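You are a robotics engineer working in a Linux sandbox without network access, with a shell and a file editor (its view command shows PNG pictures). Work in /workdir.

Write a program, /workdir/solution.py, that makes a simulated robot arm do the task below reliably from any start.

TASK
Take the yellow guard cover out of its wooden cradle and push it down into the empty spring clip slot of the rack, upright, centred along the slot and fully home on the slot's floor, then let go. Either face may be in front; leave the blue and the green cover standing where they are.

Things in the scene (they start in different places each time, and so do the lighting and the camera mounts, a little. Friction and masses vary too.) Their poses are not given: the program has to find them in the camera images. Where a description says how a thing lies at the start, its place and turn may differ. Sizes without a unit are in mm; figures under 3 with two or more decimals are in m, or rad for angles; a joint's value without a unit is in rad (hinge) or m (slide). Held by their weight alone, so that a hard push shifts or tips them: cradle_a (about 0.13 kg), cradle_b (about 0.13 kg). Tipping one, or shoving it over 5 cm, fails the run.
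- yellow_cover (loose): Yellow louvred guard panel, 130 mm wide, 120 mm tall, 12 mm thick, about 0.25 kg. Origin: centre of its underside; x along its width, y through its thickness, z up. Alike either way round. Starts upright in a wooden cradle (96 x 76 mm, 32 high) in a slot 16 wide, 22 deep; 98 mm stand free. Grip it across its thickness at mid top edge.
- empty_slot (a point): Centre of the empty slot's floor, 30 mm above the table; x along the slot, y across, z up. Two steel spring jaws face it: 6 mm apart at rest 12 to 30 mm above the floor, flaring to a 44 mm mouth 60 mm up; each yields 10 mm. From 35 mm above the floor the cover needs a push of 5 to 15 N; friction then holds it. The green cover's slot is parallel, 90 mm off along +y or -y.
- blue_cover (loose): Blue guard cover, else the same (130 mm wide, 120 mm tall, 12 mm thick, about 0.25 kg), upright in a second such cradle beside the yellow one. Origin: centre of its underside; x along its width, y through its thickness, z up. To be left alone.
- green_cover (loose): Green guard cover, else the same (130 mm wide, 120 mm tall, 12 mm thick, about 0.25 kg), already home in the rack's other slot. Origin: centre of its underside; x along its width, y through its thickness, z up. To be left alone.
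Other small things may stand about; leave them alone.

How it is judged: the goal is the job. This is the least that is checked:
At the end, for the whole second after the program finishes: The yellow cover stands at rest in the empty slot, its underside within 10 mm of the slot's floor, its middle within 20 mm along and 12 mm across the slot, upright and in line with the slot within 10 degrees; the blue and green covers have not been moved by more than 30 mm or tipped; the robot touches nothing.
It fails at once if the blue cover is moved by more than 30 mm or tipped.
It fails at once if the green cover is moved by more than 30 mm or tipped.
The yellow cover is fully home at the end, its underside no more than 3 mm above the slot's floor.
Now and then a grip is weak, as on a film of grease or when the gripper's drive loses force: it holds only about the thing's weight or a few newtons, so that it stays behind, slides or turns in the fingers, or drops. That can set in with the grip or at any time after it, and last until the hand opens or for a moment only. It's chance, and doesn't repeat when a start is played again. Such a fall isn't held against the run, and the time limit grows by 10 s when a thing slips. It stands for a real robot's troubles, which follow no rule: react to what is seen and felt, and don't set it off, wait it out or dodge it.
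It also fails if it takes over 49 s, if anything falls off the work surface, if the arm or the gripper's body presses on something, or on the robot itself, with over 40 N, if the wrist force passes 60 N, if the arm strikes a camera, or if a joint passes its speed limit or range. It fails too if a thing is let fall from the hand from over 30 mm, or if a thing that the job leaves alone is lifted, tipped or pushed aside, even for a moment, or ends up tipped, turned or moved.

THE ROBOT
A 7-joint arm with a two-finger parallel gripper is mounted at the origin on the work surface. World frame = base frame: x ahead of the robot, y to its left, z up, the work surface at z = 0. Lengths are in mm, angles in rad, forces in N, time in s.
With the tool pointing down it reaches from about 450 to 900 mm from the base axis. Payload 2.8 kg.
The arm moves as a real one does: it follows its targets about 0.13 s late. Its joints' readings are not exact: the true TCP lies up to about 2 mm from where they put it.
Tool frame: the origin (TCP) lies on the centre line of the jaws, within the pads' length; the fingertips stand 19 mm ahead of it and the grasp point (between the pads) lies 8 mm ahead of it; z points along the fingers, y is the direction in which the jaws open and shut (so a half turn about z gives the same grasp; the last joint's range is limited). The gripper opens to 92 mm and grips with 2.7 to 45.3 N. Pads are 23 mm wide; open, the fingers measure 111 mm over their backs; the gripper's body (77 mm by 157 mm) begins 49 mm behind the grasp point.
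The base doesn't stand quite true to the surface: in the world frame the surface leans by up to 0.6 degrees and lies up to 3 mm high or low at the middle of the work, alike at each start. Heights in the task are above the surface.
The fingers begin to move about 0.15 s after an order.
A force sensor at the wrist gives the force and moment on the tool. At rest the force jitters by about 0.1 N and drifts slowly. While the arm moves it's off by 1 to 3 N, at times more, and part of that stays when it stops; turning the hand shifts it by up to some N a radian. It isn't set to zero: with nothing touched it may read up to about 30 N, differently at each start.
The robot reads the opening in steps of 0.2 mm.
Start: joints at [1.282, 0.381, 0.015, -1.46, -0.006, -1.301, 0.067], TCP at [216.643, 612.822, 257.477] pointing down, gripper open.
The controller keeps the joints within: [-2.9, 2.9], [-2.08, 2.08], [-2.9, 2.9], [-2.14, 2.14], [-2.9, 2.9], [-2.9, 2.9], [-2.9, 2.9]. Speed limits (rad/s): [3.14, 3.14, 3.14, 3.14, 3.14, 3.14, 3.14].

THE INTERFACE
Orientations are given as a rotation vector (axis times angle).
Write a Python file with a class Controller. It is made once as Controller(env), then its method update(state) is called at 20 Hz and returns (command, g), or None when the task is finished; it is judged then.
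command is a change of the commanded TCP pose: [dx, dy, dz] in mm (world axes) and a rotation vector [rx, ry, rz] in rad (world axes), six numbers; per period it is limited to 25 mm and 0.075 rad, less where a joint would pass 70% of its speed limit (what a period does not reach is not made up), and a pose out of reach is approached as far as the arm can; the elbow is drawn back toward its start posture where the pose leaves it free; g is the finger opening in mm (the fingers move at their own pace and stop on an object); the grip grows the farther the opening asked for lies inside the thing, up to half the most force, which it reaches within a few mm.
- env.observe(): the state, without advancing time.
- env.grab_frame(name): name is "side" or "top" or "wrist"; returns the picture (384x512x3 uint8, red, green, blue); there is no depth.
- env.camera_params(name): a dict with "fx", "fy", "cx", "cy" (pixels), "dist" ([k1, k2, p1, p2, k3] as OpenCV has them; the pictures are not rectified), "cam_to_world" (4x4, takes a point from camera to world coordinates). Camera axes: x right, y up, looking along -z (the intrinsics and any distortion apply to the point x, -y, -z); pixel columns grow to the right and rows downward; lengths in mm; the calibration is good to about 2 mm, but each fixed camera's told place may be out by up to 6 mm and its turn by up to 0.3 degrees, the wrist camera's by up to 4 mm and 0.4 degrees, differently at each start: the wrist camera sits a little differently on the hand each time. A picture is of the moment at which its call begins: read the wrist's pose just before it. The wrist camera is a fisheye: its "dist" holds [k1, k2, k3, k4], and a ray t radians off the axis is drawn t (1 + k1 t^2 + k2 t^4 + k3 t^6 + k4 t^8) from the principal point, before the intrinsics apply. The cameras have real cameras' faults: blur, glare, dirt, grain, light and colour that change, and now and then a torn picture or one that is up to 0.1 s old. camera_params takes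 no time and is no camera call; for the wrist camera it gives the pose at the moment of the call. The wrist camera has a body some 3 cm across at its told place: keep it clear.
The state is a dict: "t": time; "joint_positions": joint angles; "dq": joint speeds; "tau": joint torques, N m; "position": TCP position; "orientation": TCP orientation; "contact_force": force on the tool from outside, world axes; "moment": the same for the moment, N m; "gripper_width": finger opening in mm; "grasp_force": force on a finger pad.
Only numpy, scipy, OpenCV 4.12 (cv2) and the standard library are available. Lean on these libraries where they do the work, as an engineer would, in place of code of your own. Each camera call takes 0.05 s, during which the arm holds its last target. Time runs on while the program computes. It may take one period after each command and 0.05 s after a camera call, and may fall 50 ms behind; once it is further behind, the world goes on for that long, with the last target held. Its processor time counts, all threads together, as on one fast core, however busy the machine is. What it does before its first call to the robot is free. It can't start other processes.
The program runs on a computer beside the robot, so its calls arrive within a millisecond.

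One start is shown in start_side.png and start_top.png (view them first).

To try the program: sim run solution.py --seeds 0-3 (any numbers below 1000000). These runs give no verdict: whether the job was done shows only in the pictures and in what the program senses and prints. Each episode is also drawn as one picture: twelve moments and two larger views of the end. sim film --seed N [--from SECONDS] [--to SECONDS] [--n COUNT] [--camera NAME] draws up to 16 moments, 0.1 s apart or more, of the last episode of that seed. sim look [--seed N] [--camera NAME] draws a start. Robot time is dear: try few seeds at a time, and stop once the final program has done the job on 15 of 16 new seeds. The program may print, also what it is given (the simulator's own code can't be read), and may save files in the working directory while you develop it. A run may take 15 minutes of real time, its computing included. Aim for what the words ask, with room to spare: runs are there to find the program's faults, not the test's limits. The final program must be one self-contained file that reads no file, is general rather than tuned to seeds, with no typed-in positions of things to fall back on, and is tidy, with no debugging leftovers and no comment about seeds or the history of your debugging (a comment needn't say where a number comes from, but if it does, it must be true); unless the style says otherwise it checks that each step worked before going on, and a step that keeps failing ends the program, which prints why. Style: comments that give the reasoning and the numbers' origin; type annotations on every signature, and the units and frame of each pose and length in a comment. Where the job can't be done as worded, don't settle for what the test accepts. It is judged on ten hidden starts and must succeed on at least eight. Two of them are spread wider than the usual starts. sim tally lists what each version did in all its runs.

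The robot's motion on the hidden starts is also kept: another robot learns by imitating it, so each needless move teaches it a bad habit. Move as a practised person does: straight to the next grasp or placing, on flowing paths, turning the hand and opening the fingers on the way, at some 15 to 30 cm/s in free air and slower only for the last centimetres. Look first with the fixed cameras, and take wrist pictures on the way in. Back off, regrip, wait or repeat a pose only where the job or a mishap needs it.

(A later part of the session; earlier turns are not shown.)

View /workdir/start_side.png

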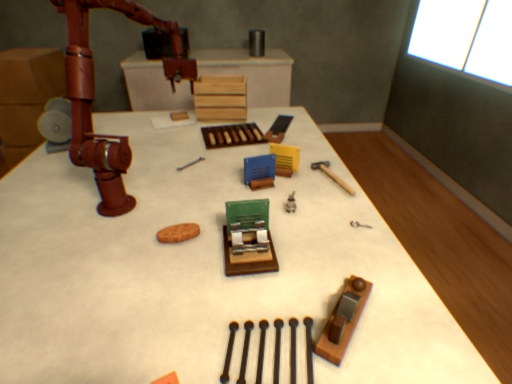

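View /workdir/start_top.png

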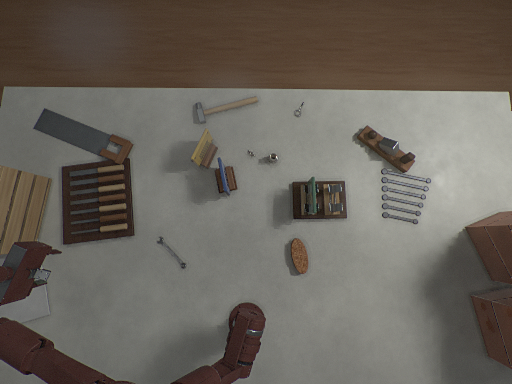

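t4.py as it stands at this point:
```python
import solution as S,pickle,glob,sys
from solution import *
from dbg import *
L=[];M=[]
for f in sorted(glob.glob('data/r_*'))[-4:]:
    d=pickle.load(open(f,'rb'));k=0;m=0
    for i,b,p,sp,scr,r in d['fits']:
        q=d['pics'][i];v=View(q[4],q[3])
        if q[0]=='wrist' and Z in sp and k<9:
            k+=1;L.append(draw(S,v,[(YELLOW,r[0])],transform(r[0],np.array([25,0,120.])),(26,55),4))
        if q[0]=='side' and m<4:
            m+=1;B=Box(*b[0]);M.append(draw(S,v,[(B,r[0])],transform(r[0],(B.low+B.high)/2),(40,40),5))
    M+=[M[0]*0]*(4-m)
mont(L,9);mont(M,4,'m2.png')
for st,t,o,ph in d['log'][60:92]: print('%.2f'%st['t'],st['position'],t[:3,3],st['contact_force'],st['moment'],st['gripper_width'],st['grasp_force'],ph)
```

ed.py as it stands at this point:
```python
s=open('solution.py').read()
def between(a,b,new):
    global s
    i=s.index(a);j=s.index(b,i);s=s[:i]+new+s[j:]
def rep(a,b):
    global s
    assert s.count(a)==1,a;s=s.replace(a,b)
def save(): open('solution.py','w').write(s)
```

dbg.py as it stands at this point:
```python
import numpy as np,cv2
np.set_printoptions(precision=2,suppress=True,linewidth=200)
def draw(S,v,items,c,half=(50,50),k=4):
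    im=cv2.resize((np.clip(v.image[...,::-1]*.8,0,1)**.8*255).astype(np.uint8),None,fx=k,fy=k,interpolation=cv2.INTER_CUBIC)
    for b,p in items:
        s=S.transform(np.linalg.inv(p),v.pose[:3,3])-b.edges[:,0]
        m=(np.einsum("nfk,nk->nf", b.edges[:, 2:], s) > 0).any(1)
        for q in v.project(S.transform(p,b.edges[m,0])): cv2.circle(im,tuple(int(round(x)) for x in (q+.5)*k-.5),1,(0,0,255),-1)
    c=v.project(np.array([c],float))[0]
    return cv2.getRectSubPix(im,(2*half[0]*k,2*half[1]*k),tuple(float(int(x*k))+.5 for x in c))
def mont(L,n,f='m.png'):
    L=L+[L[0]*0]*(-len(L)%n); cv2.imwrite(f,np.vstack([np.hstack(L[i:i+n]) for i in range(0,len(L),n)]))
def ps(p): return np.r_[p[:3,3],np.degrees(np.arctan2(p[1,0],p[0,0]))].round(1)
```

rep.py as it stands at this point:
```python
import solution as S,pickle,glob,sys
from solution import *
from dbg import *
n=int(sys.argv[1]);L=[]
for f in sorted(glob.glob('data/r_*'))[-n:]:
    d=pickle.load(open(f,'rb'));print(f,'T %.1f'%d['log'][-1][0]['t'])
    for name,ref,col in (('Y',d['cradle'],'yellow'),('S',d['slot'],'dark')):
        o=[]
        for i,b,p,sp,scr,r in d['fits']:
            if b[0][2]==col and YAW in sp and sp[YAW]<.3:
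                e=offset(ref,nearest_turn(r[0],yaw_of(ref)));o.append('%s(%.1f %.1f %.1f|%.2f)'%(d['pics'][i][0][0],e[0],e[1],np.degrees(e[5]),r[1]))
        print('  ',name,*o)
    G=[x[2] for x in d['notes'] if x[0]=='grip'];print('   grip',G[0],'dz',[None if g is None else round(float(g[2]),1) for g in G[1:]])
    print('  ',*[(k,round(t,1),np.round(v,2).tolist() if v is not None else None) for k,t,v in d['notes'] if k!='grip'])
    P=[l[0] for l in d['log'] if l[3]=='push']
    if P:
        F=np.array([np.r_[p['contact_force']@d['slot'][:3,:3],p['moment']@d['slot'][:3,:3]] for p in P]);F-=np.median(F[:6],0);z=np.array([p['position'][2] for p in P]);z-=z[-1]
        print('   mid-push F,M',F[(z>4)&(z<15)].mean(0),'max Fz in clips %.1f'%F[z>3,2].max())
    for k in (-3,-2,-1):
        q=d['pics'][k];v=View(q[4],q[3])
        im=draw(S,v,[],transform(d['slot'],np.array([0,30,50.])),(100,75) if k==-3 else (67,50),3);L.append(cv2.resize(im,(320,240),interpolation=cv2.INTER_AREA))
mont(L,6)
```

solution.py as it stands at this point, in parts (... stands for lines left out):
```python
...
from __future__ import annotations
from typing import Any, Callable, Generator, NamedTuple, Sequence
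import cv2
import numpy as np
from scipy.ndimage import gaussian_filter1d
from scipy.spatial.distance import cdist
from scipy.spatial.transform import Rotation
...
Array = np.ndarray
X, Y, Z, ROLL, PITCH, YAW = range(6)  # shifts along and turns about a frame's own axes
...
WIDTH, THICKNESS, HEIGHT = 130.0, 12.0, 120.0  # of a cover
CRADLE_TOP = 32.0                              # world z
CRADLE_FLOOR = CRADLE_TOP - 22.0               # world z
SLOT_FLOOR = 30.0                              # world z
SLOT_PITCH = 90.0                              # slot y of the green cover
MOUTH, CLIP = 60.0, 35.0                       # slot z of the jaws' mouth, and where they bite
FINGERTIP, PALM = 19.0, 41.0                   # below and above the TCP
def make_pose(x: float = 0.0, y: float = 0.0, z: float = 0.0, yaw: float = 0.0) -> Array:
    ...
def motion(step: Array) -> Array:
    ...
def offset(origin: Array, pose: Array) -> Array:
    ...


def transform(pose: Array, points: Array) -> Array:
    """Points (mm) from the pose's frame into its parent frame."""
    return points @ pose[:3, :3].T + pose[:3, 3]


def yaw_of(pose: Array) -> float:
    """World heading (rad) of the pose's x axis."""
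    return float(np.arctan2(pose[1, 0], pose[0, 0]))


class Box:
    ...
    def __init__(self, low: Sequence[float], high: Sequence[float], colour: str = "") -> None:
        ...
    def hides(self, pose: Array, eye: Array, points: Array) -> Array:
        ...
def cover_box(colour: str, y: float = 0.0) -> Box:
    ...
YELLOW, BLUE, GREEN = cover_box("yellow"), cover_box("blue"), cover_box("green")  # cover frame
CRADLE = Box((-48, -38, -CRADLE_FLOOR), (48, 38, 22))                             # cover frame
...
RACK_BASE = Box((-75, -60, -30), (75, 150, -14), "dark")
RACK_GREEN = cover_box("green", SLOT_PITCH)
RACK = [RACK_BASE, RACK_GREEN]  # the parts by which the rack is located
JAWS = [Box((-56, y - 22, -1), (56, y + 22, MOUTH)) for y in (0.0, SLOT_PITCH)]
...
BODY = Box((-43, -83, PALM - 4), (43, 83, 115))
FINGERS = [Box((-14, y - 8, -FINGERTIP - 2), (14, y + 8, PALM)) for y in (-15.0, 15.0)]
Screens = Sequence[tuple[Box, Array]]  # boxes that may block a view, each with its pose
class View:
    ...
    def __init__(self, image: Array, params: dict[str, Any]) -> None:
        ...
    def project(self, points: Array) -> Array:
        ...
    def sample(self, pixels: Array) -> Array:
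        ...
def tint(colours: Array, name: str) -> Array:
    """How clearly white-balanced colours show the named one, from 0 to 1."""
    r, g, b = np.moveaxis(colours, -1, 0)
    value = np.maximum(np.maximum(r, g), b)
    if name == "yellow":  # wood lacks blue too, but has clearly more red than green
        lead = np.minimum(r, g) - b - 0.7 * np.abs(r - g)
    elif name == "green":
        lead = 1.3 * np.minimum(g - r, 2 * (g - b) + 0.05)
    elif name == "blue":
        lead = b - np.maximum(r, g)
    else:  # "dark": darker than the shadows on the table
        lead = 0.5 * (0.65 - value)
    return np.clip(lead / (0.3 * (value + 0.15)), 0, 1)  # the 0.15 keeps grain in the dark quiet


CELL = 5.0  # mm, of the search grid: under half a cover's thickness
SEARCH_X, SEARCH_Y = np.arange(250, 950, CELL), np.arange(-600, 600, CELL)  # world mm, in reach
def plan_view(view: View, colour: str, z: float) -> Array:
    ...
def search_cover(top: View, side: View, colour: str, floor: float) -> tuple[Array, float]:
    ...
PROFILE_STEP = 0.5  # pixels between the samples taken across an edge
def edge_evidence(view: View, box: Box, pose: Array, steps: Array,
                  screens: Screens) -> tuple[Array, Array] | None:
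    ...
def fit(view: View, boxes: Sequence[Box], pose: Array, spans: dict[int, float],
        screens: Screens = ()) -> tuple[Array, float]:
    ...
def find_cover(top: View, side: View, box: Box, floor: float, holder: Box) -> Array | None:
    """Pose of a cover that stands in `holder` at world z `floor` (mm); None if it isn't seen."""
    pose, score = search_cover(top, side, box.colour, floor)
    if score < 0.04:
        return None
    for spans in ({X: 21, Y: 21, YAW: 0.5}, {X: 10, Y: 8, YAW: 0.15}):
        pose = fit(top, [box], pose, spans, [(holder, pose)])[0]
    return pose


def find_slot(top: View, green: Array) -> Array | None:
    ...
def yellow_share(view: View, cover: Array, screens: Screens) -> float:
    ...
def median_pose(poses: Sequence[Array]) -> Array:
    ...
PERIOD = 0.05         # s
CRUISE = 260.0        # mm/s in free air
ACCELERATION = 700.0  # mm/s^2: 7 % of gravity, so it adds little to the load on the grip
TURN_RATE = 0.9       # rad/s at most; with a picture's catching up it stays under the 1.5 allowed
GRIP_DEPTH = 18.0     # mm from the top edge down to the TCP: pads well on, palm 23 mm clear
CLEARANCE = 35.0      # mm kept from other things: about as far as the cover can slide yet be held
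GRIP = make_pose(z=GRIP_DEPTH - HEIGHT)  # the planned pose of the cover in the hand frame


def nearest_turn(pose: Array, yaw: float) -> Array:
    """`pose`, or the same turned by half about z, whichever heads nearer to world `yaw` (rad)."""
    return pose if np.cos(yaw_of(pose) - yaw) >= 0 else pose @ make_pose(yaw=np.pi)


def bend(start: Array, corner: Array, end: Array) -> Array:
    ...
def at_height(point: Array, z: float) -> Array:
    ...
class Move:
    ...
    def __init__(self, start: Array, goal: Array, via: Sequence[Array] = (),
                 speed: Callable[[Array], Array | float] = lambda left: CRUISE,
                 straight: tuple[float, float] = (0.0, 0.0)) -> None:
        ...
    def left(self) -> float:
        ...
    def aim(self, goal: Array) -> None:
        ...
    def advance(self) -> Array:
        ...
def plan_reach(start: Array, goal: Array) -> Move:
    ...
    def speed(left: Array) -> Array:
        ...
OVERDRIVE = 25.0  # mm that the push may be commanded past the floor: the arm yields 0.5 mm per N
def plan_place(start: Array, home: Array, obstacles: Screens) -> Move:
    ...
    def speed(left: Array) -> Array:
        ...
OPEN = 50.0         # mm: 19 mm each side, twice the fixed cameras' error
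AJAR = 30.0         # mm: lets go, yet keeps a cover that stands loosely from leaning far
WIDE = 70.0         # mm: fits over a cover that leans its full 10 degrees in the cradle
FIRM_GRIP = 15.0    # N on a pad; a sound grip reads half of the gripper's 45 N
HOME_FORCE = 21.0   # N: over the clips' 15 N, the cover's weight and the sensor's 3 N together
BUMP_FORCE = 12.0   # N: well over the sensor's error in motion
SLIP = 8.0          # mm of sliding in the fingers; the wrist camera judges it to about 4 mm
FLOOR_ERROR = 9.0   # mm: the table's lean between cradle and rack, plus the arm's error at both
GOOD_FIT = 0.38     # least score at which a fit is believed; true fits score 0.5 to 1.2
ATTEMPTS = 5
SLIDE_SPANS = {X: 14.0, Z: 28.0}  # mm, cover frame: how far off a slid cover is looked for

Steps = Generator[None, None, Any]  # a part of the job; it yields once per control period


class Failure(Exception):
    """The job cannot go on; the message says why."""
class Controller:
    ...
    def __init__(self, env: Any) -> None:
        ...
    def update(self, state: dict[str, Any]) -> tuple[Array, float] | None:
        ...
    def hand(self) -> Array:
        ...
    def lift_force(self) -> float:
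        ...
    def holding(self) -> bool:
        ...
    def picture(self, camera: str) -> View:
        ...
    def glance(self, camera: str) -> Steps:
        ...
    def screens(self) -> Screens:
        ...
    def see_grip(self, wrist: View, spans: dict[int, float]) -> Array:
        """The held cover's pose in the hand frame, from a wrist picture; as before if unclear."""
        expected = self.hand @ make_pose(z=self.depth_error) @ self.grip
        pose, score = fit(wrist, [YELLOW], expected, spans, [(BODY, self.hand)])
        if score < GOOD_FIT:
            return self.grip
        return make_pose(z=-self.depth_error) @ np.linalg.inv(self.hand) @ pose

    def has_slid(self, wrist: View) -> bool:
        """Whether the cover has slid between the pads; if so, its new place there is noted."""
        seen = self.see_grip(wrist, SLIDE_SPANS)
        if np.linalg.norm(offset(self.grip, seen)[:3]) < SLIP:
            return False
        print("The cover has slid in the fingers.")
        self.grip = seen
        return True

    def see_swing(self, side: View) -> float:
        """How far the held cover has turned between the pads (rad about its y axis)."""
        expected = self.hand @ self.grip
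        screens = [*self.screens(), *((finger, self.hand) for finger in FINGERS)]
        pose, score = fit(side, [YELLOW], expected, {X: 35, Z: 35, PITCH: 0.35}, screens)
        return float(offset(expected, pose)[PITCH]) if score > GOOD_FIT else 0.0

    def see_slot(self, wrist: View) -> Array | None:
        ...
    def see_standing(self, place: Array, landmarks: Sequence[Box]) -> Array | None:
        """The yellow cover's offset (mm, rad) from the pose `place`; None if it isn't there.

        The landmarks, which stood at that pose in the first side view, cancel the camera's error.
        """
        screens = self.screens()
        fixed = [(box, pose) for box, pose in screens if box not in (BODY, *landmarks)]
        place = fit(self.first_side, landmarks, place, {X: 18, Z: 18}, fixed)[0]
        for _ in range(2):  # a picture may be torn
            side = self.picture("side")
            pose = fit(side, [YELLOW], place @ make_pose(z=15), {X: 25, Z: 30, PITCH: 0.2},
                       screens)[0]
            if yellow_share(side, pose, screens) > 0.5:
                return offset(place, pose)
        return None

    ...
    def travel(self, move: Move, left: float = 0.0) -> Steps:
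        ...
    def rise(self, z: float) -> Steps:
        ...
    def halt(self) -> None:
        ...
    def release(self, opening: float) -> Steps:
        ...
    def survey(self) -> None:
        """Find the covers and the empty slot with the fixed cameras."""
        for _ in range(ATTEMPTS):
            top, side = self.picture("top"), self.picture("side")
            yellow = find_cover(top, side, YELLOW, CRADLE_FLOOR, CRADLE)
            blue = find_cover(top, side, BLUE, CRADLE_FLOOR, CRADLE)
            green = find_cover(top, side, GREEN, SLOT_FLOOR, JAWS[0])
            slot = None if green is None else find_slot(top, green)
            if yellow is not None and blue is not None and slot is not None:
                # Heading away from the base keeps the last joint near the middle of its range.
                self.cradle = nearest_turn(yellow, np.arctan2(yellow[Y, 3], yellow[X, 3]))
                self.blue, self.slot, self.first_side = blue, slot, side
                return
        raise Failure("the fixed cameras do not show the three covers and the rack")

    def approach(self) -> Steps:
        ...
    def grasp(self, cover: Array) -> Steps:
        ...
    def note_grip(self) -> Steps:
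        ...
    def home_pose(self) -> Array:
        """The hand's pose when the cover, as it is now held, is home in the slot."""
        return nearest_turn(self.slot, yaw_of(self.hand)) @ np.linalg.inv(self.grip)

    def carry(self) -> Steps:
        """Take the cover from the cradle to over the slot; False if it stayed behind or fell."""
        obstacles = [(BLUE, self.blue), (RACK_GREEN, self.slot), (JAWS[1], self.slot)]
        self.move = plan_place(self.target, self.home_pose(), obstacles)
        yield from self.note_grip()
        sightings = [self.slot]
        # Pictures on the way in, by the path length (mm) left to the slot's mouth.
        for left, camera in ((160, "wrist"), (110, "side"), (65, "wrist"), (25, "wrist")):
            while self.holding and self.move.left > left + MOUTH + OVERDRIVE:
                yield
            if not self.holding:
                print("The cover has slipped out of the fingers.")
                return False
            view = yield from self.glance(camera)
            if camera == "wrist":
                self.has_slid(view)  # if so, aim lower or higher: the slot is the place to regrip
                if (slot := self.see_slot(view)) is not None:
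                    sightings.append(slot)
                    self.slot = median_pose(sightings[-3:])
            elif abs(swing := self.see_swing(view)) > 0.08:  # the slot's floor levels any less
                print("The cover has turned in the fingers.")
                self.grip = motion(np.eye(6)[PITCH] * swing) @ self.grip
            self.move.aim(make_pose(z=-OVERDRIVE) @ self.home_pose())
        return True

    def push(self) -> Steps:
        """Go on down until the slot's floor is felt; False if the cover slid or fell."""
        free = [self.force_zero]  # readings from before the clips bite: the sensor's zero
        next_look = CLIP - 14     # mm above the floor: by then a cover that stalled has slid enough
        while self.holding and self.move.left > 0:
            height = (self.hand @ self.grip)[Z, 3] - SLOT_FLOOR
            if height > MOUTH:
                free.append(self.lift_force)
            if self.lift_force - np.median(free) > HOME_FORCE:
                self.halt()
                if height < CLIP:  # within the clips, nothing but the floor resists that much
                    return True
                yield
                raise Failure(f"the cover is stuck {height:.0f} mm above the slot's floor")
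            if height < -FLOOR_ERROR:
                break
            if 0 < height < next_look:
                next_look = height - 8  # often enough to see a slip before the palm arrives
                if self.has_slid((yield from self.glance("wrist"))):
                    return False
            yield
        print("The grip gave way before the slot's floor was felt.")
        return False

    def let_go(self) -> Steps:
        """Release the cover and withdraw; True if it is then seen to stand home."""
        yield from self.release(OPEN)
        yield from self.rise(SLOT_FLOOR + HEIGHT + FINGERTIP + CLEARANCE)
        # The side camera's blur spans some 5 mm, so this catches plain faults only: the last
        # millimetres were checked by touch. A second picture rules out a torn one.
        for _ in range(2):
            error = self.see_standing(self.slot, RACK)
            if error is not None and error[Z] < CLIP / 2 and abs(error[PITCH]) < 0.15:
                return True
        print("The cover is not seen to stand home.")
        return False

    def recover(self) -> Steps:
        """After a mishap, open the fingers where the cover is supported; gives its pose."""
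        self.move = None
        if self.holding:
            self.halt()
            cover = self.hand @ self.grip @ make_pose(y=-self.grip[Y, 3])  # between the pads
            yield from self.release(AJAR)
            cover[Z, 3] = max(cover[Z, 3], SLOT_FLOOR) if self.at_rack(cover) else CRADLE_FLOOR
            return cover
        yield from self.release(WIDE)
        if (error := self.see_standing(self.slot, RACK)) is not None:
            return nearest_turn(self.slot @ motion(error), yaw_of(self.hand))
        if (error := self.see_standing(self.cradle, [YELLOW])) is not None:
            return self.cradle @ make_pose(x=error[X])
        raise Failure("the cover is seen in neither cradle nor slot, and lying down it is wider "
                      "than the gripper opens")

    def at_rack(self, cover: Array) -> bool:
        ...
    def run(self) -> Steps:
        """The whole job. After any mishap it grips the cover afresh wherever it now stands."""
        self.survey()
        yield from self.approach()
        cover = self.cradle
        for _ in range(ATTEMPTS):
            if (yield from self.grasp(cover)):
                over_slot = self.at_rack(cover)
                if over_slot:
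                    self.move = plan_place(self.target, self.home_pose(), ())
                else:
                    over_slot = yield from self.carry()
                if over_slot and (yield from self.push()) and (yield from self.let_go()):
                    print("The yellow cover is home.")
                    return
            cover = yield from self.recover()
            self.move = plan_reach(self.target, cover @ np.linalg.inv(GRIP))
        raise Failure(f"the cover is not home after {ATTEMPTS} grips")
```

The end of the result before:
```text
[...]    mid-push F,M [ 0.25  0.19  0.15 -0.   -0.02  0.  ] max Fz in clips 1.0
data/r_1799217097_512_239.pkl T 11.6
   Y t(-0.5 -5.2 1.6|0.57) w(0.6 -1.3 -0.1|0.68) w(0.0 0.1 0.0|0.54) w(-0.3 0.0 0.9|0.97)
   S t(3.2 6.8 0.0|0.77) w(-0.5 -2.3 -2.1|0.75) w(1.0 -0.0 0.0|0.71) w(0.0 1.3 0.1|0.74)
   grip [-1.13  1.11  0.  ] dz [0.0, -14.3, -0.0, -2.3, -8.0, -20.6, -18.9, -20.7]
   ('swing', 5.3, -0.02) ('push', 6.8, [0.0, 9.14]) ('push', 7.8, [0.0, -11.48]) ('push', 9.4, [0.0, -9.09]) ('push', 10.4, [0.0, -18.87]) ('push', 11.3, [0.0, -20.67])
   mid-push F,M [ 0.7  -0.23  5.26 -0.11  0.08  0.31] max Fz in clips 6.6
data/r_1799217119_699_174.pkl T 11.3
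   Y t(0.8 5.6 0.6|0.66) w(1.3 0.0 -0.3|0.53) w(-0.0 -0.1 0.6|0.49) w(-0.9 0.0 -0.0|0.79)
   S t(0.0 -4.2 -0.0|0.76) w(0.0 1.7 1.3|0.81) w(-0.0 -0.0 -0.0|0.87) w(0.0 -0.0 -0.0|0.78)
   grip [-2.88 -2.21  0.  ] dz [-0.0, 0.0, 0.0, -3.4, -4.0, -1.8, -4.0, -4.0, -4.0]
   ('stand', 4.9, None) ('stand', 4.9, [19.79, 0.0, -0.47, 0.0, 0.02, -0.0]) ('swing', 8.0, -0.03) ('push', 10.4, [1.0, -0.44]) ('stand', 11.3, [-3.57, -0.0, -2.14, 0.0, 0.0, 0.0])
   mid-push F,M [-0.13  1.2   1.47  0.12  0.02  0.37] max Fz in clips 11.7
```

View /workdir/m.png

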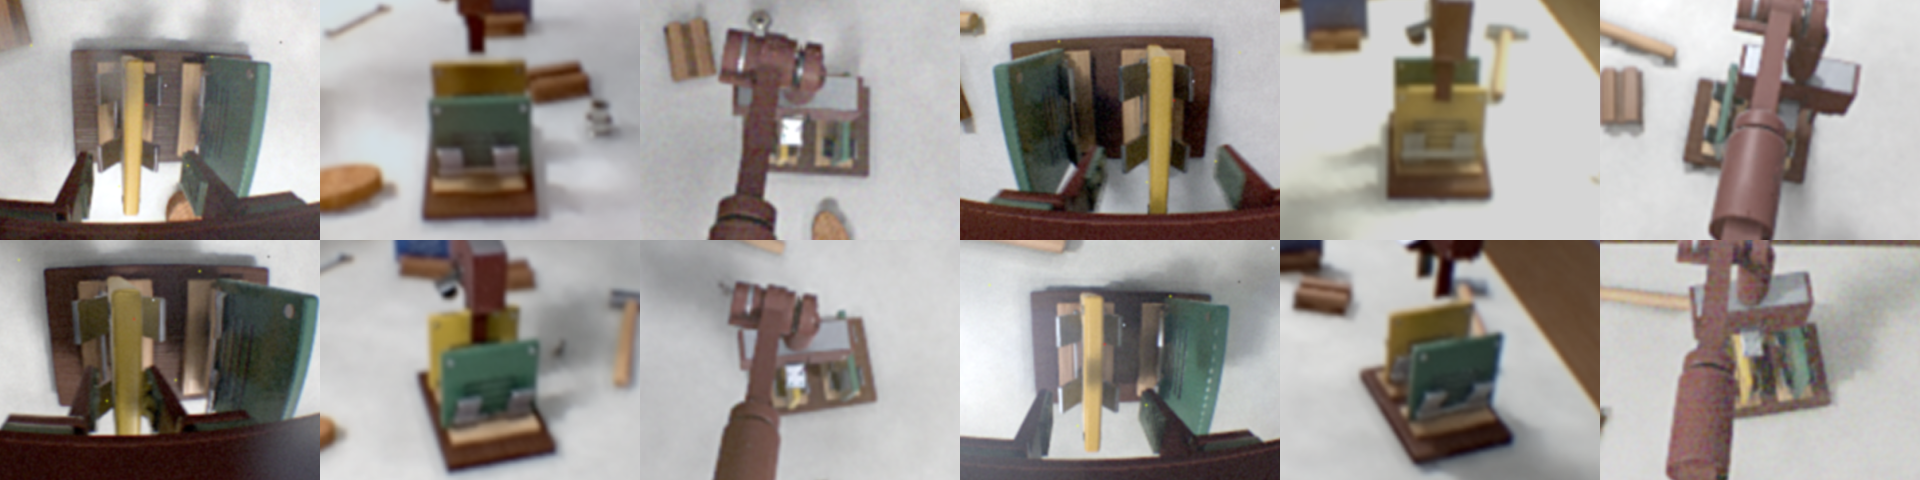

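```bash
cd /workdir; cat > t4.py <<'E'
import solution as S,pickle,glob,sys
from solution import *
from dbg import *
L=[];M=[]
F=sorted(glob.glob('data/r_*'))
for f in F[-3:]:
    d=pickle.load(open(f,'rb'));k=0;m=0
    for i,b,p,sp,scr,r in d['fits']:
        q=d['pics'][i];v=View(q[4],q[3])
        if q[0]=='wrist' and YAW not in sp and f==F[-2]:
            print(q[2]['t'],q[2]['position'],r[0][:3,3],r[1]);L.append(draw(S,v,[(YELLOW,r[0])],q[2]['position']+[30,0,0],(30,65),6))
        if q[0]=='side' and m<6 and f!=F[-2]:
            m+=1;B=Box(*b[0]);M.append(draw(S,v,[(B,r[0])],transform(r[0],np.array([0,0,60.])),(40,45),4))
mont(L,5);mont(M,6,'m2.png')
E
python3 t4.py
```

View /workdir/m.png

View /workdir/m2.png

```text
3.85 [593.4  238.33 112.8 ] [592.16 238.82  10.46] 1.0034334659576416
3.85 [593.4  238.33 112.8 ] [592.16 238.82  10.46] 1.0130150318145752
5.15 [548.1   47.26 230.41] [546.88  48.13 113.74] 1.170961856842041
5.5 [529.51 -41.12 233.67] [528.86 -40.31 117.  ] 1.0896104574203491
5.7 [518.27 -84.62 230.05] [517.34 -83.75 111.05] 1.0700154304504395
6.8 [ 513.86 -103.78  163.81] [ 513.83 -102.75   39.14] 1.0204015970230103
7.85 [ 514.45 -104.42  143.4 ] [ 509.01 -104.17   18.52] 0.8844589591026306
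10.4 [ 513.61 -104.    131.17] [ 513.26 -103.02   11.13] 0.6544129848480225
11.3 [ 513.47 -103.82  132.24] [ 512.9  -102.88    9.33] 0.7197665572166443
```

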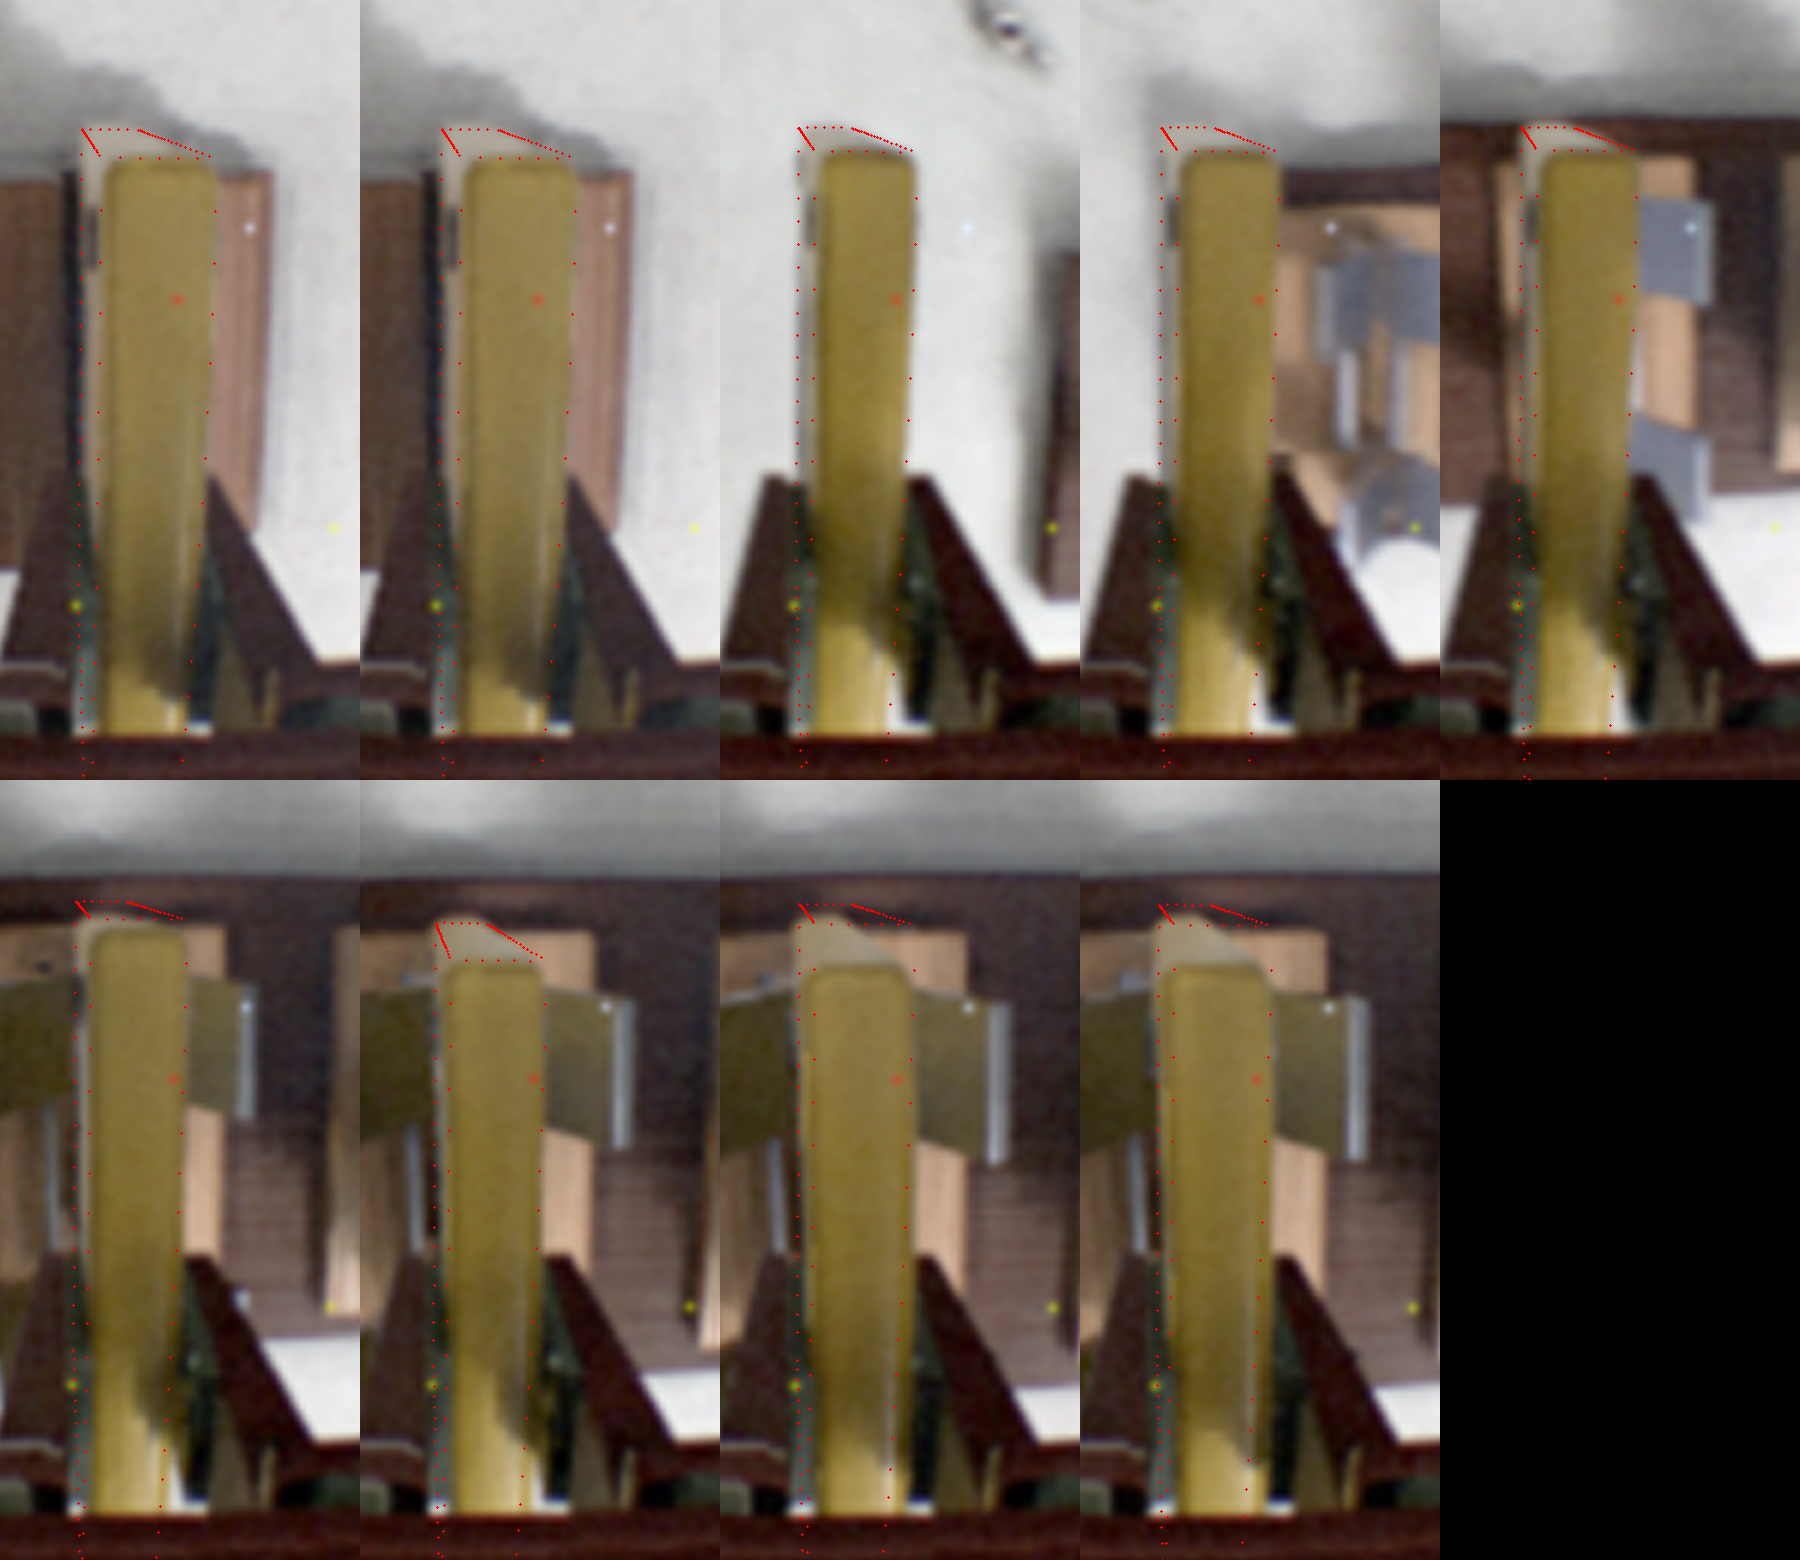

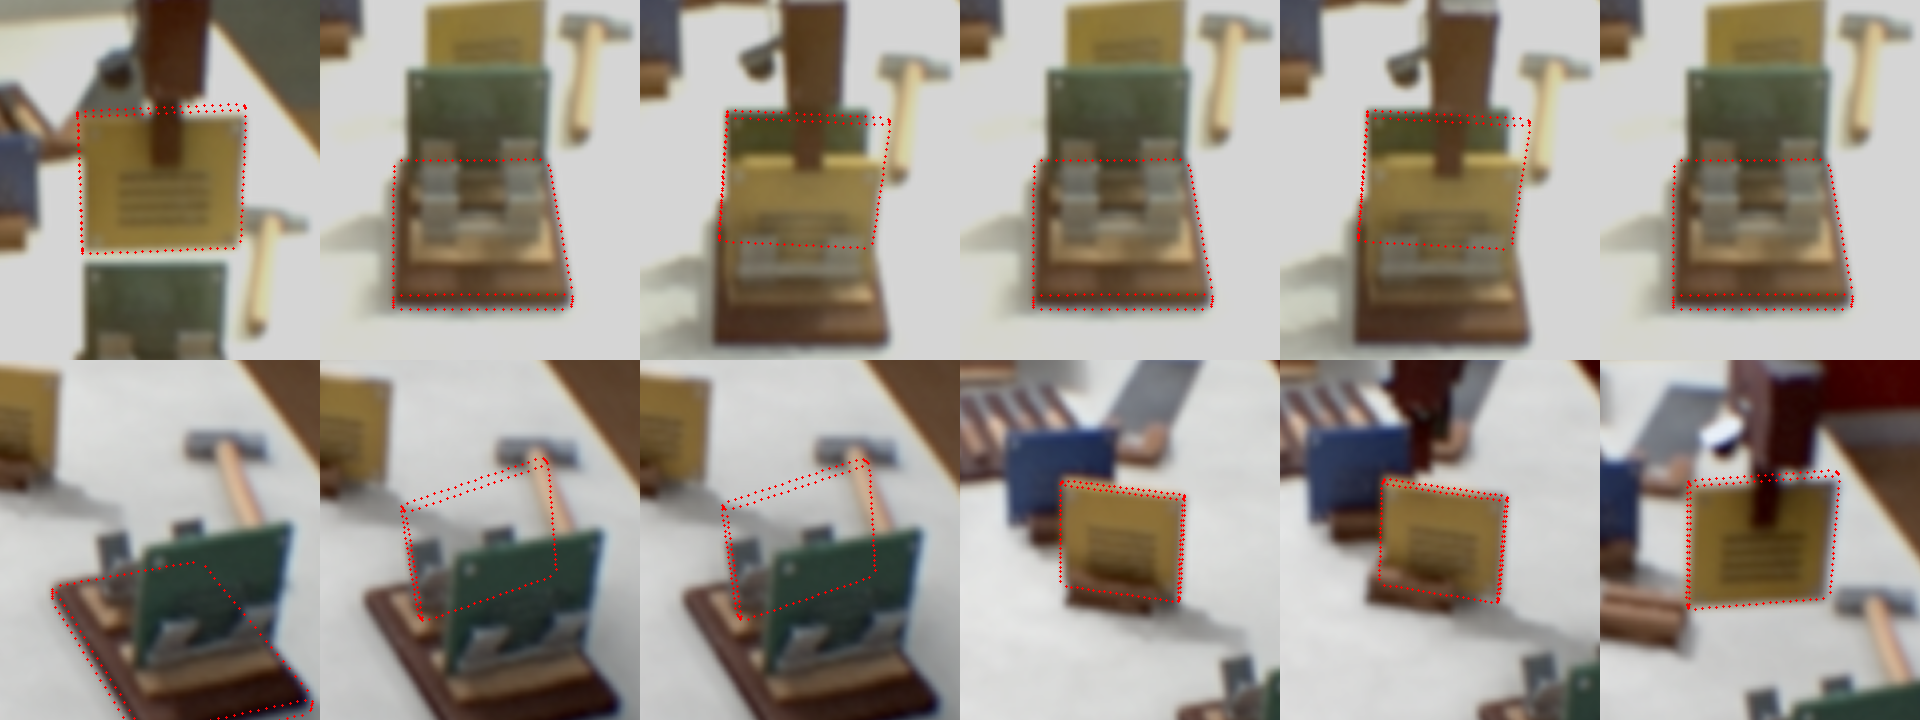

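```bash
cd /workdir; python3 - <<'E'
from ed import *
rep('''    if name == "yellow":  # wood lacks blue too, but has clearly more red than green
        lead = np.minimum(r, g) - b - 0.7 * np.abs(r - g)''','''    if name == "yellow":  # wood lacks blue too but is redder; yellow mirrored in green is greener
        lead = np.minimum(r, g) - b - np.maximum(0.7 * (r - g), 4 * (g - r))''')
rep('if score < 0.04:','if score < 0.02:  # covers score 0.1 to 0.6')
between('def nearest_turn','def bend','''def outward(pose: Array) -> Array:
    """`pose`, or the same turned by half about z, whichever has its x axis away from the base.

    Covers and slots are alike either way round, and this way the last joint stays near mid-range.
    """
    return pose if pose[:2, X] @ pose[:2, 3] >= 0 else pose @ make_pose(yaw=np.pi)


''')
between('def yaw_of','class Box','')
between('                # Heading away from','                return\n','''                self.cradle, self.blue, self.slot = outward(yellow), blue, slot
                self.first_side = side
''')
rep('nearest_turn(self.slot, yaw_of(self.hand))','outward(self.slot)')
rep('''            return nearest_turn(self.slot @ motion(error), yaw_of(self.hand))''','''            error[Z] = np.clip(error[Z], 0, CLIP)  # it can rest no higher than on the clips
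            return outward(self.slot @ motion(error))''')
between('    def has_slid','    def see_swing','''    def track_slide(self, wrist: View, pushing: bool) -> bool:
        """Whether the cover has slid between the pads; if so, its new place there is noted."""
        seen = self.see_grip(wrist, SLIDE_SPANS)
        slide = offset(self.grip, seen)[:3]
        # A push can only drive the cover up; anything else seen then is the fingers flexing.
        if (slide[Z] if pushing else np.linalg.norm(slide)) < SLIP:
            return False
        print("The cover has slid in the fingers.")
        self.grip = seen
        return True

''')
rep("self.has_slid(view)  # if so, aim lower or higher: the slot is the place to regrip","self.track_slide(view, pushing=False)  # go on: the slot is the place to regrip")
rep('self.has_slid((yield from self.glance("wrist")))','self.track_slide((yield from self.glance("wrist")), pushing=True)')
between('    def push','        free =','''    def push(self, watch: bool) -> Steps:
        """Go on down until the slot's floor is felt; False if the cover slid or fell.

        A slip shows by the hand sinking too far, or, with `watch`, sooner in wrist pictures.
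        """
''')
rep('if 0 < height < next_look','if watch and 0 < height < next_look')
rep('if height < CLIP:  # within the clips, nothing but the floor resists that much','if height < CLIP + 10:  # between the jaws, only the floor resists that much')
between('            if (yield from self.grasp(cover)):','        raise Failure(f"the cover is not','''            if (yield from self.grasp(cover)) and (yield from self.place(cover)):
                print("The yellow cover is home.")
                return
            cover = yield from self.recover()
            goal = cover @ np.linalg.inv(GRIP)
            # Gripping as for a cover half way into the clips catches it at any depth in the slot.
            goal[Z, 3] -= max(0.0, cover[Z, 3] - SLOT_FLOOR - CLIP / 2)
            self.move = plan_reach(self.target, goal)
''')
rep('    def recover(','''    def place(self, cover: Array) -> Steps:
        """Put home the cover just gripped at pose `cover`; False after any mishap."""
        from_cradle = not self.at_rack(cover)
        if not from_cradle:
            self.move = plan_place(self.target, self.home_pose(), ())
        elif not (yield from self.carry()):
            return False
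        # Only a grip taken in the cradle has a known depth to judge slides against.
        return (yield from self.push(watch=from_cradle)) and (yield from self.let_go())

    def recover(''')
save()
s=open('wrap.txt').read().replace('yaw_of(p)','np.arctan2(p[1,0],p[0,0])').replace('def push(s):','def push(s,watch):').replace('super().push()','super().push(watch)');open('wrap.txt','w').write(s)
s=open('rep.py').read().replace('offset(ref,nearest_turn(r[0],yaw_of(ref)))','offset(outward(ref),outward(r[0]))');open('rep.py','w').write(s)
E
cat > t6.py <<'E'
import solution as S,pickle,glob
from solution import *
from dbg import *
for f in sorted(glob.glob('data/r_*'))[-10:]:
    d=pickle.load(open(f,'rb'));o=[]
    for i,b,p,sp,scr,r in d['fits']:
        q=d['pics'][i]
        if b[0][2]=='yellow':
            n=fit(View(q[4],q[3]),[Box(*x) for x in b],p,sp,[(Box(l,h),w) for l,h,w in scr]);e=offset(r[0],n[0])[:3]
            if abs(e).max()>2: o.append((q[0],round(q[2]['t'],1),e))
    print(f,*o)
E
python3 t6.py
for m in 1 2 3; do (cat solution.py wrap.txt; echo MODE=$m; cat fault.txt) > devf.py; sim run devf.py --seeds $((m+5))|grep -v drawn; done;  python3 rep.py 3 2>/dev/null
```

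View /workdir/m.png

```text
data/r_1799216962_514_329.pkl ('side', 9.6, array([-2.82,  0.  ,  7.4 ]))
data/r_1799216963_538_133.pkl
data/r_1799216964_661_320.pkl
data/r_1799216965_577_190.pkl
data/r_1799216978_679_251.pkl
data/r_1799216979_564_31.pkl
data/r_1799217028_455_28.pkl
data/r_1799217055_602_126.pkl ('side', 8.8, array([-0.34, -0.  ,  3.65])) ('side', 12.3, array([-0.04, -0.  , -2.5 ])) ('side', 14.2, array([-0.34, -0.  ,  3.03]))
data/r_1799217097_512_239.pkl
data/r_1799217119_699_174.pkl
seed 6: ran (11.17 s, 0.27 s of it while the program computed)
  peaks (forces smoothed over 0.04 s; joint_speed as a share of its limit): {'wrist_N': 26.96, 'joint_speed': 0.2}
  printed:
    The cover has slid in the fingers.
    The yellow cover is home.
    slot [ 455.6 -118.9   30.   176.5] cradle [589.2  28.2  10.    9.1]
1 run
seed 7: ran (11.06 s, 0.16 s of it while the program computed)
  peaks (forces smoothed over 0.04 s; joint_speed as a share of its limit): {'wrist_N': 21.33, 'joint_speed': 0.27}
  printed:
    The grip gave way before the slot's floor was felt.
    The yellow cover is home.
    slot [ 603.  -145.3   30.    -8.5] cradle [666.1 127.6  10.    2.7]
1 run
seed 8: ran (10.25 s, 0.3 s of it while the program computed)
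  peaks (forces smoothed over 0.04 s; joint_speed as a share of its limit): {'wrist_N': 24.71, 'joint_speed': 0.18}
  printed:
    The cover has slid in the fingers.
    The yellow cover is home.
    slot [ 512.8 -102.3   30.  -171.9] cradle [592.9 238.7  10.    8.4]
1 run
data/r_1799217199_455_28.pkl T 9.7
   Y t(-1.9 -0.2 0.9|0.73) w(3.5 -17.4 0.0|0.68) w(0.0 0.0 -0.1|0.52) w(-0.8 0.2 0.6|0.83)
   S t(-0.9 0.0 0.0|0.93) w(-3.2 9.1 -2.0|0.00) w(3.6 0.0 -1.3|0.74) w(0.0 -1.3 0.5|0.76)
   grip [-1.13 -1.71 -0.  ] dz [-2.3, 0.0, 4.0, 2.3, 19.9]
   ('swing', 5.4, -0.01) ('push', 6.9, [0.0, 38.1]) ('push', 8.6, [1.0, 3.36]) ('stand', 9.7, [-6.69, 0.0, -4.68, -0.0, 0.01, -0.0])
   mid-push F,M [-1.07 -0.66  1.15 -0.09  0.04 -0.05] max Fz in clips 13.6
data/r_1799217217_602_127.pkl T 9.6
   Y t(-4.7 -4.4 1.4|0.69) w(0.3 -1.0 0.0|0.69) w(0.0 0.3 -0.4|0.52) w(-1.8 0.0 0.7|0.98)
   S t(-3.0 -1.9 -0.5|0.86) w(0.3 -0.0 -0.2|1.27) w(0.0 1.3 0.0|0.87) w(-0.0 0.0 0.4|0.86)
   grip [-2.58  1.36 -0.  ] dz [-0.0, 1.8, 0.0, 0.0]
   ('swing', 5.9, -0.02) ('push', 6.6, [0.0, 64.34]) ('stand', 7.0, [-7.66, 0.0, 2.19, -0.0, 0.09, 0.0]) ('push', 8.6, [1.0, 1.27]) ('stand', 9.6, [-5.65, 0.0, 6.49, -0.0, 0.05, 0.0])
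   mid-push F,M [nan nan nan nan nan nan] max Fz in clips 0.3
data/r_1799217240_512_238.pkl T 8.8
   Y t(-0.2 -4.8 0.8|0.57) w(0.9 -0.9 -0.8|0.68) w(0.0 0.1 0.0|0.55) w(-0.0 0.0 0.7|0.99)
   S t(-3.1 -6.8 0.8|0.77) w(0.4 2.3 -1.3|0.75) w(-1.0 0.0 -0.0|0.73) w(-0.0 -1.3 1.1|0.76)
   grip [-0.88  0.86  0.  ] dz [-0.0, -20.7, 2.3, 0.0, -16.7, -16.7]
   ('swing', 5.5, -0.01) ('push', 7.8, [1.0, -7.64]) ('stand', 8.8, [2.08, 0.0, -2.2, -0.0, -0.0, -0.0])
   mid-push F,M [ 0.44  0.55  1.87  0.23 -0.04  0.39] max Fz in clips 7.6
```

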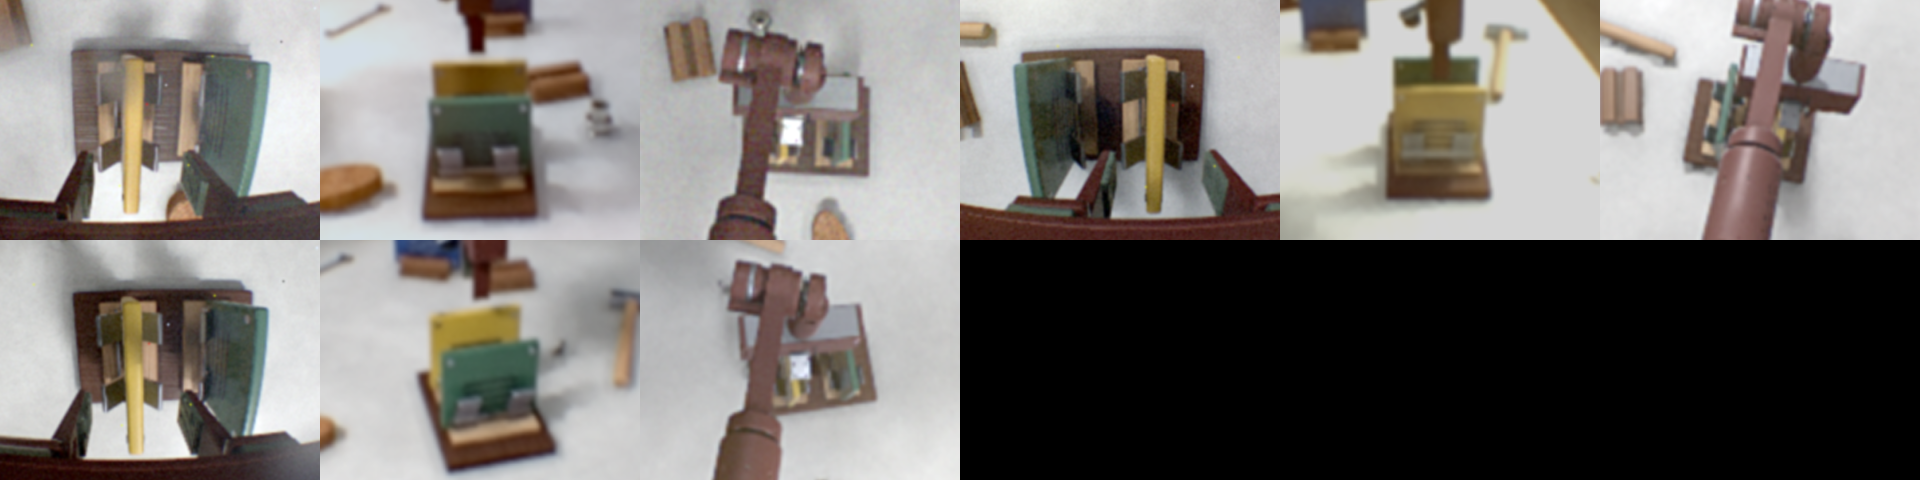

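```bash
cd /workdir; python3 - <<'E'
from ed import *
rep('''            pose = fit(side, [YELLOW], place @ make_pose(z=15), {X: 25, Z: 30, PITCH: 0.2},
                       screens)[0]
''','''            guess, spans = place @ make_pose(z=CLIP / 2), {X: 25, Z: 28}
            pose = fit(side, [YELLOW], guess, {**spans, PITCH: 0.25}, screens)[0]
            if abs(offset(place, pose)[PITCH]) < PLAIN_TILT:
                pose = fit(side, [YELLOW], guess, spans, screens)[0]
''')
rep('abs(error[PITCH]) < 0.15','abs(error[PITCH]) < PLAIN_TILT')
rep('ATTEMPTS = 5\n','PLAIN_TILT = 0.15   # rad; a level cover, half hidden, can look tilted by 0.1 from the side\nATTEMPTS = 5\n')
save()
E
cat > f5.txt <<'E'
_hp=Controller.home_pose
Controller.home_pose=lambda s: outward(s.slot)@motion(np.eye(6)[PITCH]*.07)@np.linalg.inv(s.grip)
E
cat solution.py wrap.txt f5.txt > devf.py; sim run devf.py --seeds 0|grep -v drawn; python3 rep.py 1; python3 -c "
import pickle,glob,numpy as np,dbg
d=pickle.load(open(sorted(glob.glob('data/r_*'))[-1],'rb'));R=d['slot'][:3,:3]
L=d['log'];z=[l for l in L if l[3]=='push'][0][0]
for st,t,o,ph in L[-48:]: print('%.2f'%st['t'],(st['position']-d['slot'][:3,3])@R,(t[:3,3]-d['slot'][:3,3])@R,(st['contact_force']-z['contact_force'])@R,(st['moment']-z['moment'])@R,round(st['gripper_width'],1),ph)
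"
```

```text
seed 0: ran (10.43 s, 0.28 s of it while the program computed)
  peaks (forces smoothed over 0.04 s; joint_speed as a share of its limit): {'wrist_N': 23.03, 'joint_speed': 0.21}
  printed:
    The yellow cover is home.
    slot [ 539.4 -164.6   30.   -15.9] cradle [494.  133.   10.  -22.5]
1 run
data/r_1799217388_539_132.pkl T 8.9
   Y t(2.7 0.3 -0.4|0.49) w(0.9 0.3 -0.4|0.61) w(-0.0 0.0 0.0|0.55) w(-0.2 -0.7 0.3|0.97)
   S t(0.7 -1.3 -0.6|0.82) w(0.7 0.0 0.0|1.06) w(-0.0 0.0 -0.0|0.76) w(-0.6 -0.0 -0.0|0.69)
   grip [-1.71 -1.96 -0.  ] dz [0.0, -1.7, 0.0, 0.0, -1.2, -0.0, 0.0]
   ('swing', 5.8, 0.0) ('push', 8.0, [1.0, -0.46]) ('stand', 8.9, [10.71, 0.0, 7.17, 0.0, 0.0, -0.0])
   mid-push F,M [ 0.99 -0.14  1.43 -0.34  0.04 -0.04] max Fz in clips 15.9
6.43 [ 10.44   1.62 172.76] [  9.16   1.88 154.15] [ 0.28  0.99 -1.12] [ 0.03 -0.01 -0.  ] 12.0 push
6.48 [ 10.15   1.73 167.14] [  9.09   1.91 150.61] [ 0.1   0.65 -0.77] [ 0.02  0.   -0.01] 12.0 push
6.53 [  9.92   1.91 162.21] [  9.04   1.93 147.38] [ 0.15  0.12 -0.4 ] [ 0.03 -0.   -0.  ] 12.0 push
6.58 [  9.74   2.14 157.84] [  9.01   1.94 144.42] [ 0.48  0.67 -0.72] [0.03 0.   0.  ] 12.0 push
6.63 [  9.58   2.24 153.93] [  8.98   1.95 141.72] [ 0.71  1.45 -0.56] [ 0.02  0.01 -0.  ] 12.0 push
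6.68 [  9.48   2.27 150.42] [  8.97   1.95 139.25] [ 2.34  1.72 -0.01] [ 0.03  0.01 -0.  ] 12.0 push
6.73 [  9.38   2.3  147.2 ] [  8.96   1.96 136.97] [ 0.98  1.07 -0.22] [ 0.03  0.   -0.  ] 12.0 push
6.78 [  9.37   2.08 144.37] [  8.95   1.96 134.72] [0.63 0.24 0.01] [-0.19 -0.03 -0.13] 12.0 push
6.83 [  9.54   0.92 142.1 ] [  8.94   1.96 132.47] [ 1.52 -0.29  1.34] [-0.31 -0.06 -0.04] 12.0 push
6.88 [  9.48  -0.21 139.87] [  8.94   1.96 130.22] [0.4  0.08 4.58] [-0.2   0.06  0.01] 12.0 push
6.93 [  9.96   0.64 138.15] [  8.94   1.96 127.97] [0.81 0.86 5.36] [-0.26 -0.05 -0.06] 12.0 push
6.98 [ 10.32   0.91 136.23] [  8.94   1.96 125.72] [0.77 0.68 6.33] [-0.22 -0.07 -0.03] 12.0 push
7.03 [ 10.36   0.75 134.06] [  8.94   1.96 123.47] [ 2.42 -0.71  2.96] [-0.26  0.04 -0.02] 12.0 push
7.08 [  9.49   1.26 130.36] [  8.94   1.96 121.22] [1.59 0.69 1.13] [-0.25 -0.13  0.01] 12.0 push
7.13 [  8.97   1.39 127.47] [  8.94   1.96 118.97] [0.48 0.39 1.93] [-0.3  -0.02 -0.  ] 12.0 push
7.18 [  8.76   1.34 124.99] [  8.94   1.96 116.72] [0.49 0.54 1.79] [-0.3   0.01 -0.01] 12.0 push
7.23 [  8.7    1.37 122.65] [  8.94   1.96 113.34] [0.83 1.1  0.96] [-0.3   0.02 -0.02] 12.0 push
7.28 [  8.72   1.41 120.39] [  8.94   1.96 109.97] [1.28 0.2  1.04] [-0.31  0.05 -0.03] 12.0 push
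7.38 [  8.74   1.48 115.78] [  8.94   1.96 107.79] [1.01 0.02 1.24] [-0.32  0.02 -0.03] 12.0 push
7.43 [  8.83   1.49 113.93] [  8.94   1.96 105.09] [0.64 0.42 1.42] [-0.32  0.07 -0.04] 12.0 push
7.48 [  8.93   1.53 111.74] [  8.94   1.96 102.96] [1.09 0.5  1.05] [-0.31  0.03 -0.05] 12.0 push
7.58 [  8.89   1.59 107.45] [  8.94   1.96 101.7 ] [1.71 0.34 0.55] [-0.31  0.02 -0.06] 12.0 push
7.63 [  8.73   1.55 106.54] [  8.94   1.96 100.45] [0.04 0.44 5.97] [-0.21  0.05 -0.07] 12.0 push
7.68 [  8.74   1.52 106.44] [ 8.94  1.96 99.2 ] [-1.74  1.03 11.86] [-0.1   0.32 -0.1 ] 12.0 push
7.73 [  8.88   1.4  106.2 ] [ 8.94  1.96 97.95] [-3.52  1.68 15.52] [ 0.    0.62 -0.1 ] 12.0 push
7.78 [  9.26   1.19 105.62] [ 8.94  1.96 96.07] [-3.03  1.79 15.4 ] [ 0.01  0.59 -0.11] 12.0 push
7.83 [  9.43   1.02 104.94] [ 8.94  1.96 94.2 ] [-3.69  1.5  16.88] [ 0.01  0.67 -0.12] 12.0 push
7.93 [  9.47   0.71 103.13] [ 8.94  1.96 92.95] [-4.59  2.09 18.91] [ 0.04  0.86 -0.15] 12.0 push
7.98 [  9.43   0.5  102.58] [  8.94   1.96 100.58] [-5.87  1.46 21.98] [ 0.14  1.11 -0.13] 12.0 after
8.03 [  9.4    0.3  102.46] [  8.94   1.96 100.58] [-6.1   1.83 24.17] [ 0.27  1.23 -0.02] 12.0 after
8.08 [  9.48   0.39 102.5 ] [  8.94   1.96 100.58] [-5.24  1.86 19.94] [ 0.13  1.06 -0.04] 12.0 after
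8.13 [  9.53   0.56 102.58] [  8.94   1.96 100.58] [-3.71  0.9  14.53] [-0.05  0.7  -0.1 ] 12.0 after
8.18 [ 10.54   2.45 100.94] [  8.94   1.96 100.58] [-0.05  3.55  2.16] [ 0.17  0.11 -0.02] 17.4 after
8.23 [ 10.06   3.88 100.67] [  8.94   1.96 100.58] [1.22 1.31 3.58] [0.01 0.01 0.  ] 27.8 after
8.28 [  9.61   5.33 100.18] [  8.94   1.96 101.46] [0.78 2.37 2.4 ] [ 0.1   0.08 -0.01] 39.6 after
8.33 [ 9.44  5.08 99.83] [  8.94   1.96 104.08] [1.53 0.53 2.87] [ 0.04  0.03 -0.  ] 46.5 after
8.38 [ 9.12  4.28 99.77] [  8.94   1.96 108.46] [0.75 1.18 2.8 ] [ 0.03  0.03 -0.  ] 48.8 after
8.43 [  8.74   3.66 100.42] [  8.94   1.96 114.58] [0.75 0.74 2.42] [0.03 0.02 0.  ] 49.6 after
8.48 [  7.87   3.03 102.12] [  8.94   1.96 122.45] [1.1  1.13 2.82] [ 0.03  0.01 -0.01] 49.8 after
8.53 [  6.85   2.49 105.26] [  8.94   1.96 132.08] [0.49 2.21 1.11] [ 0.04  0.05 -0.  ] 50.0 after
8.58 [  6.79   2.   110.69] [  8.94   1.96 142.97] [0.94 1.68 0.7 ] [ 0.02  0.04 -0.  ] 50.0 after
8.63 [  7.19   1.53 118.2 ] [  8.94   1.96 152.52] [ 2.   -0.42  0.46] [0.03 0.04 0.  ] 50.0 after
8.68 [  7.64   1.12 127.29] [  8.94   1.96 160.31] [1.49 0.47 1.11] [ 0.03  0.03 -0.  ] 50.0 after
8.73 [  8.01   0.82 137.07] [  8.94   1.96 166.35] [2.41 2.12 3.62] [0.03 0.03 0.  ] 50.0 after
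8.78 [  8.3   0.7 146.5] [  8.94   1.96 170.64] [3.22 2.29 2.66] [ 0.02  0.04 -0.  ] 50.0 after
8.83 [  8.47   0.72 154.86] [  8.94   1.96 173.15] [0.64 1.6  1.73] [0.03 0.04 0.  ] 50.0 after
8.88 [  8.58   0.82 161.77] [  8.94   1.96 174.  ] [0.67 1.34 2.28] [ 0.03  0.05 -0.  ] 50.0 after
8.93 [  8.71   1.03 167.08] [  8.94   1.96 174.  ] [-0.67  0.92  3.43] [ 0.02  0.04 -0.  ] 50.0 after
```

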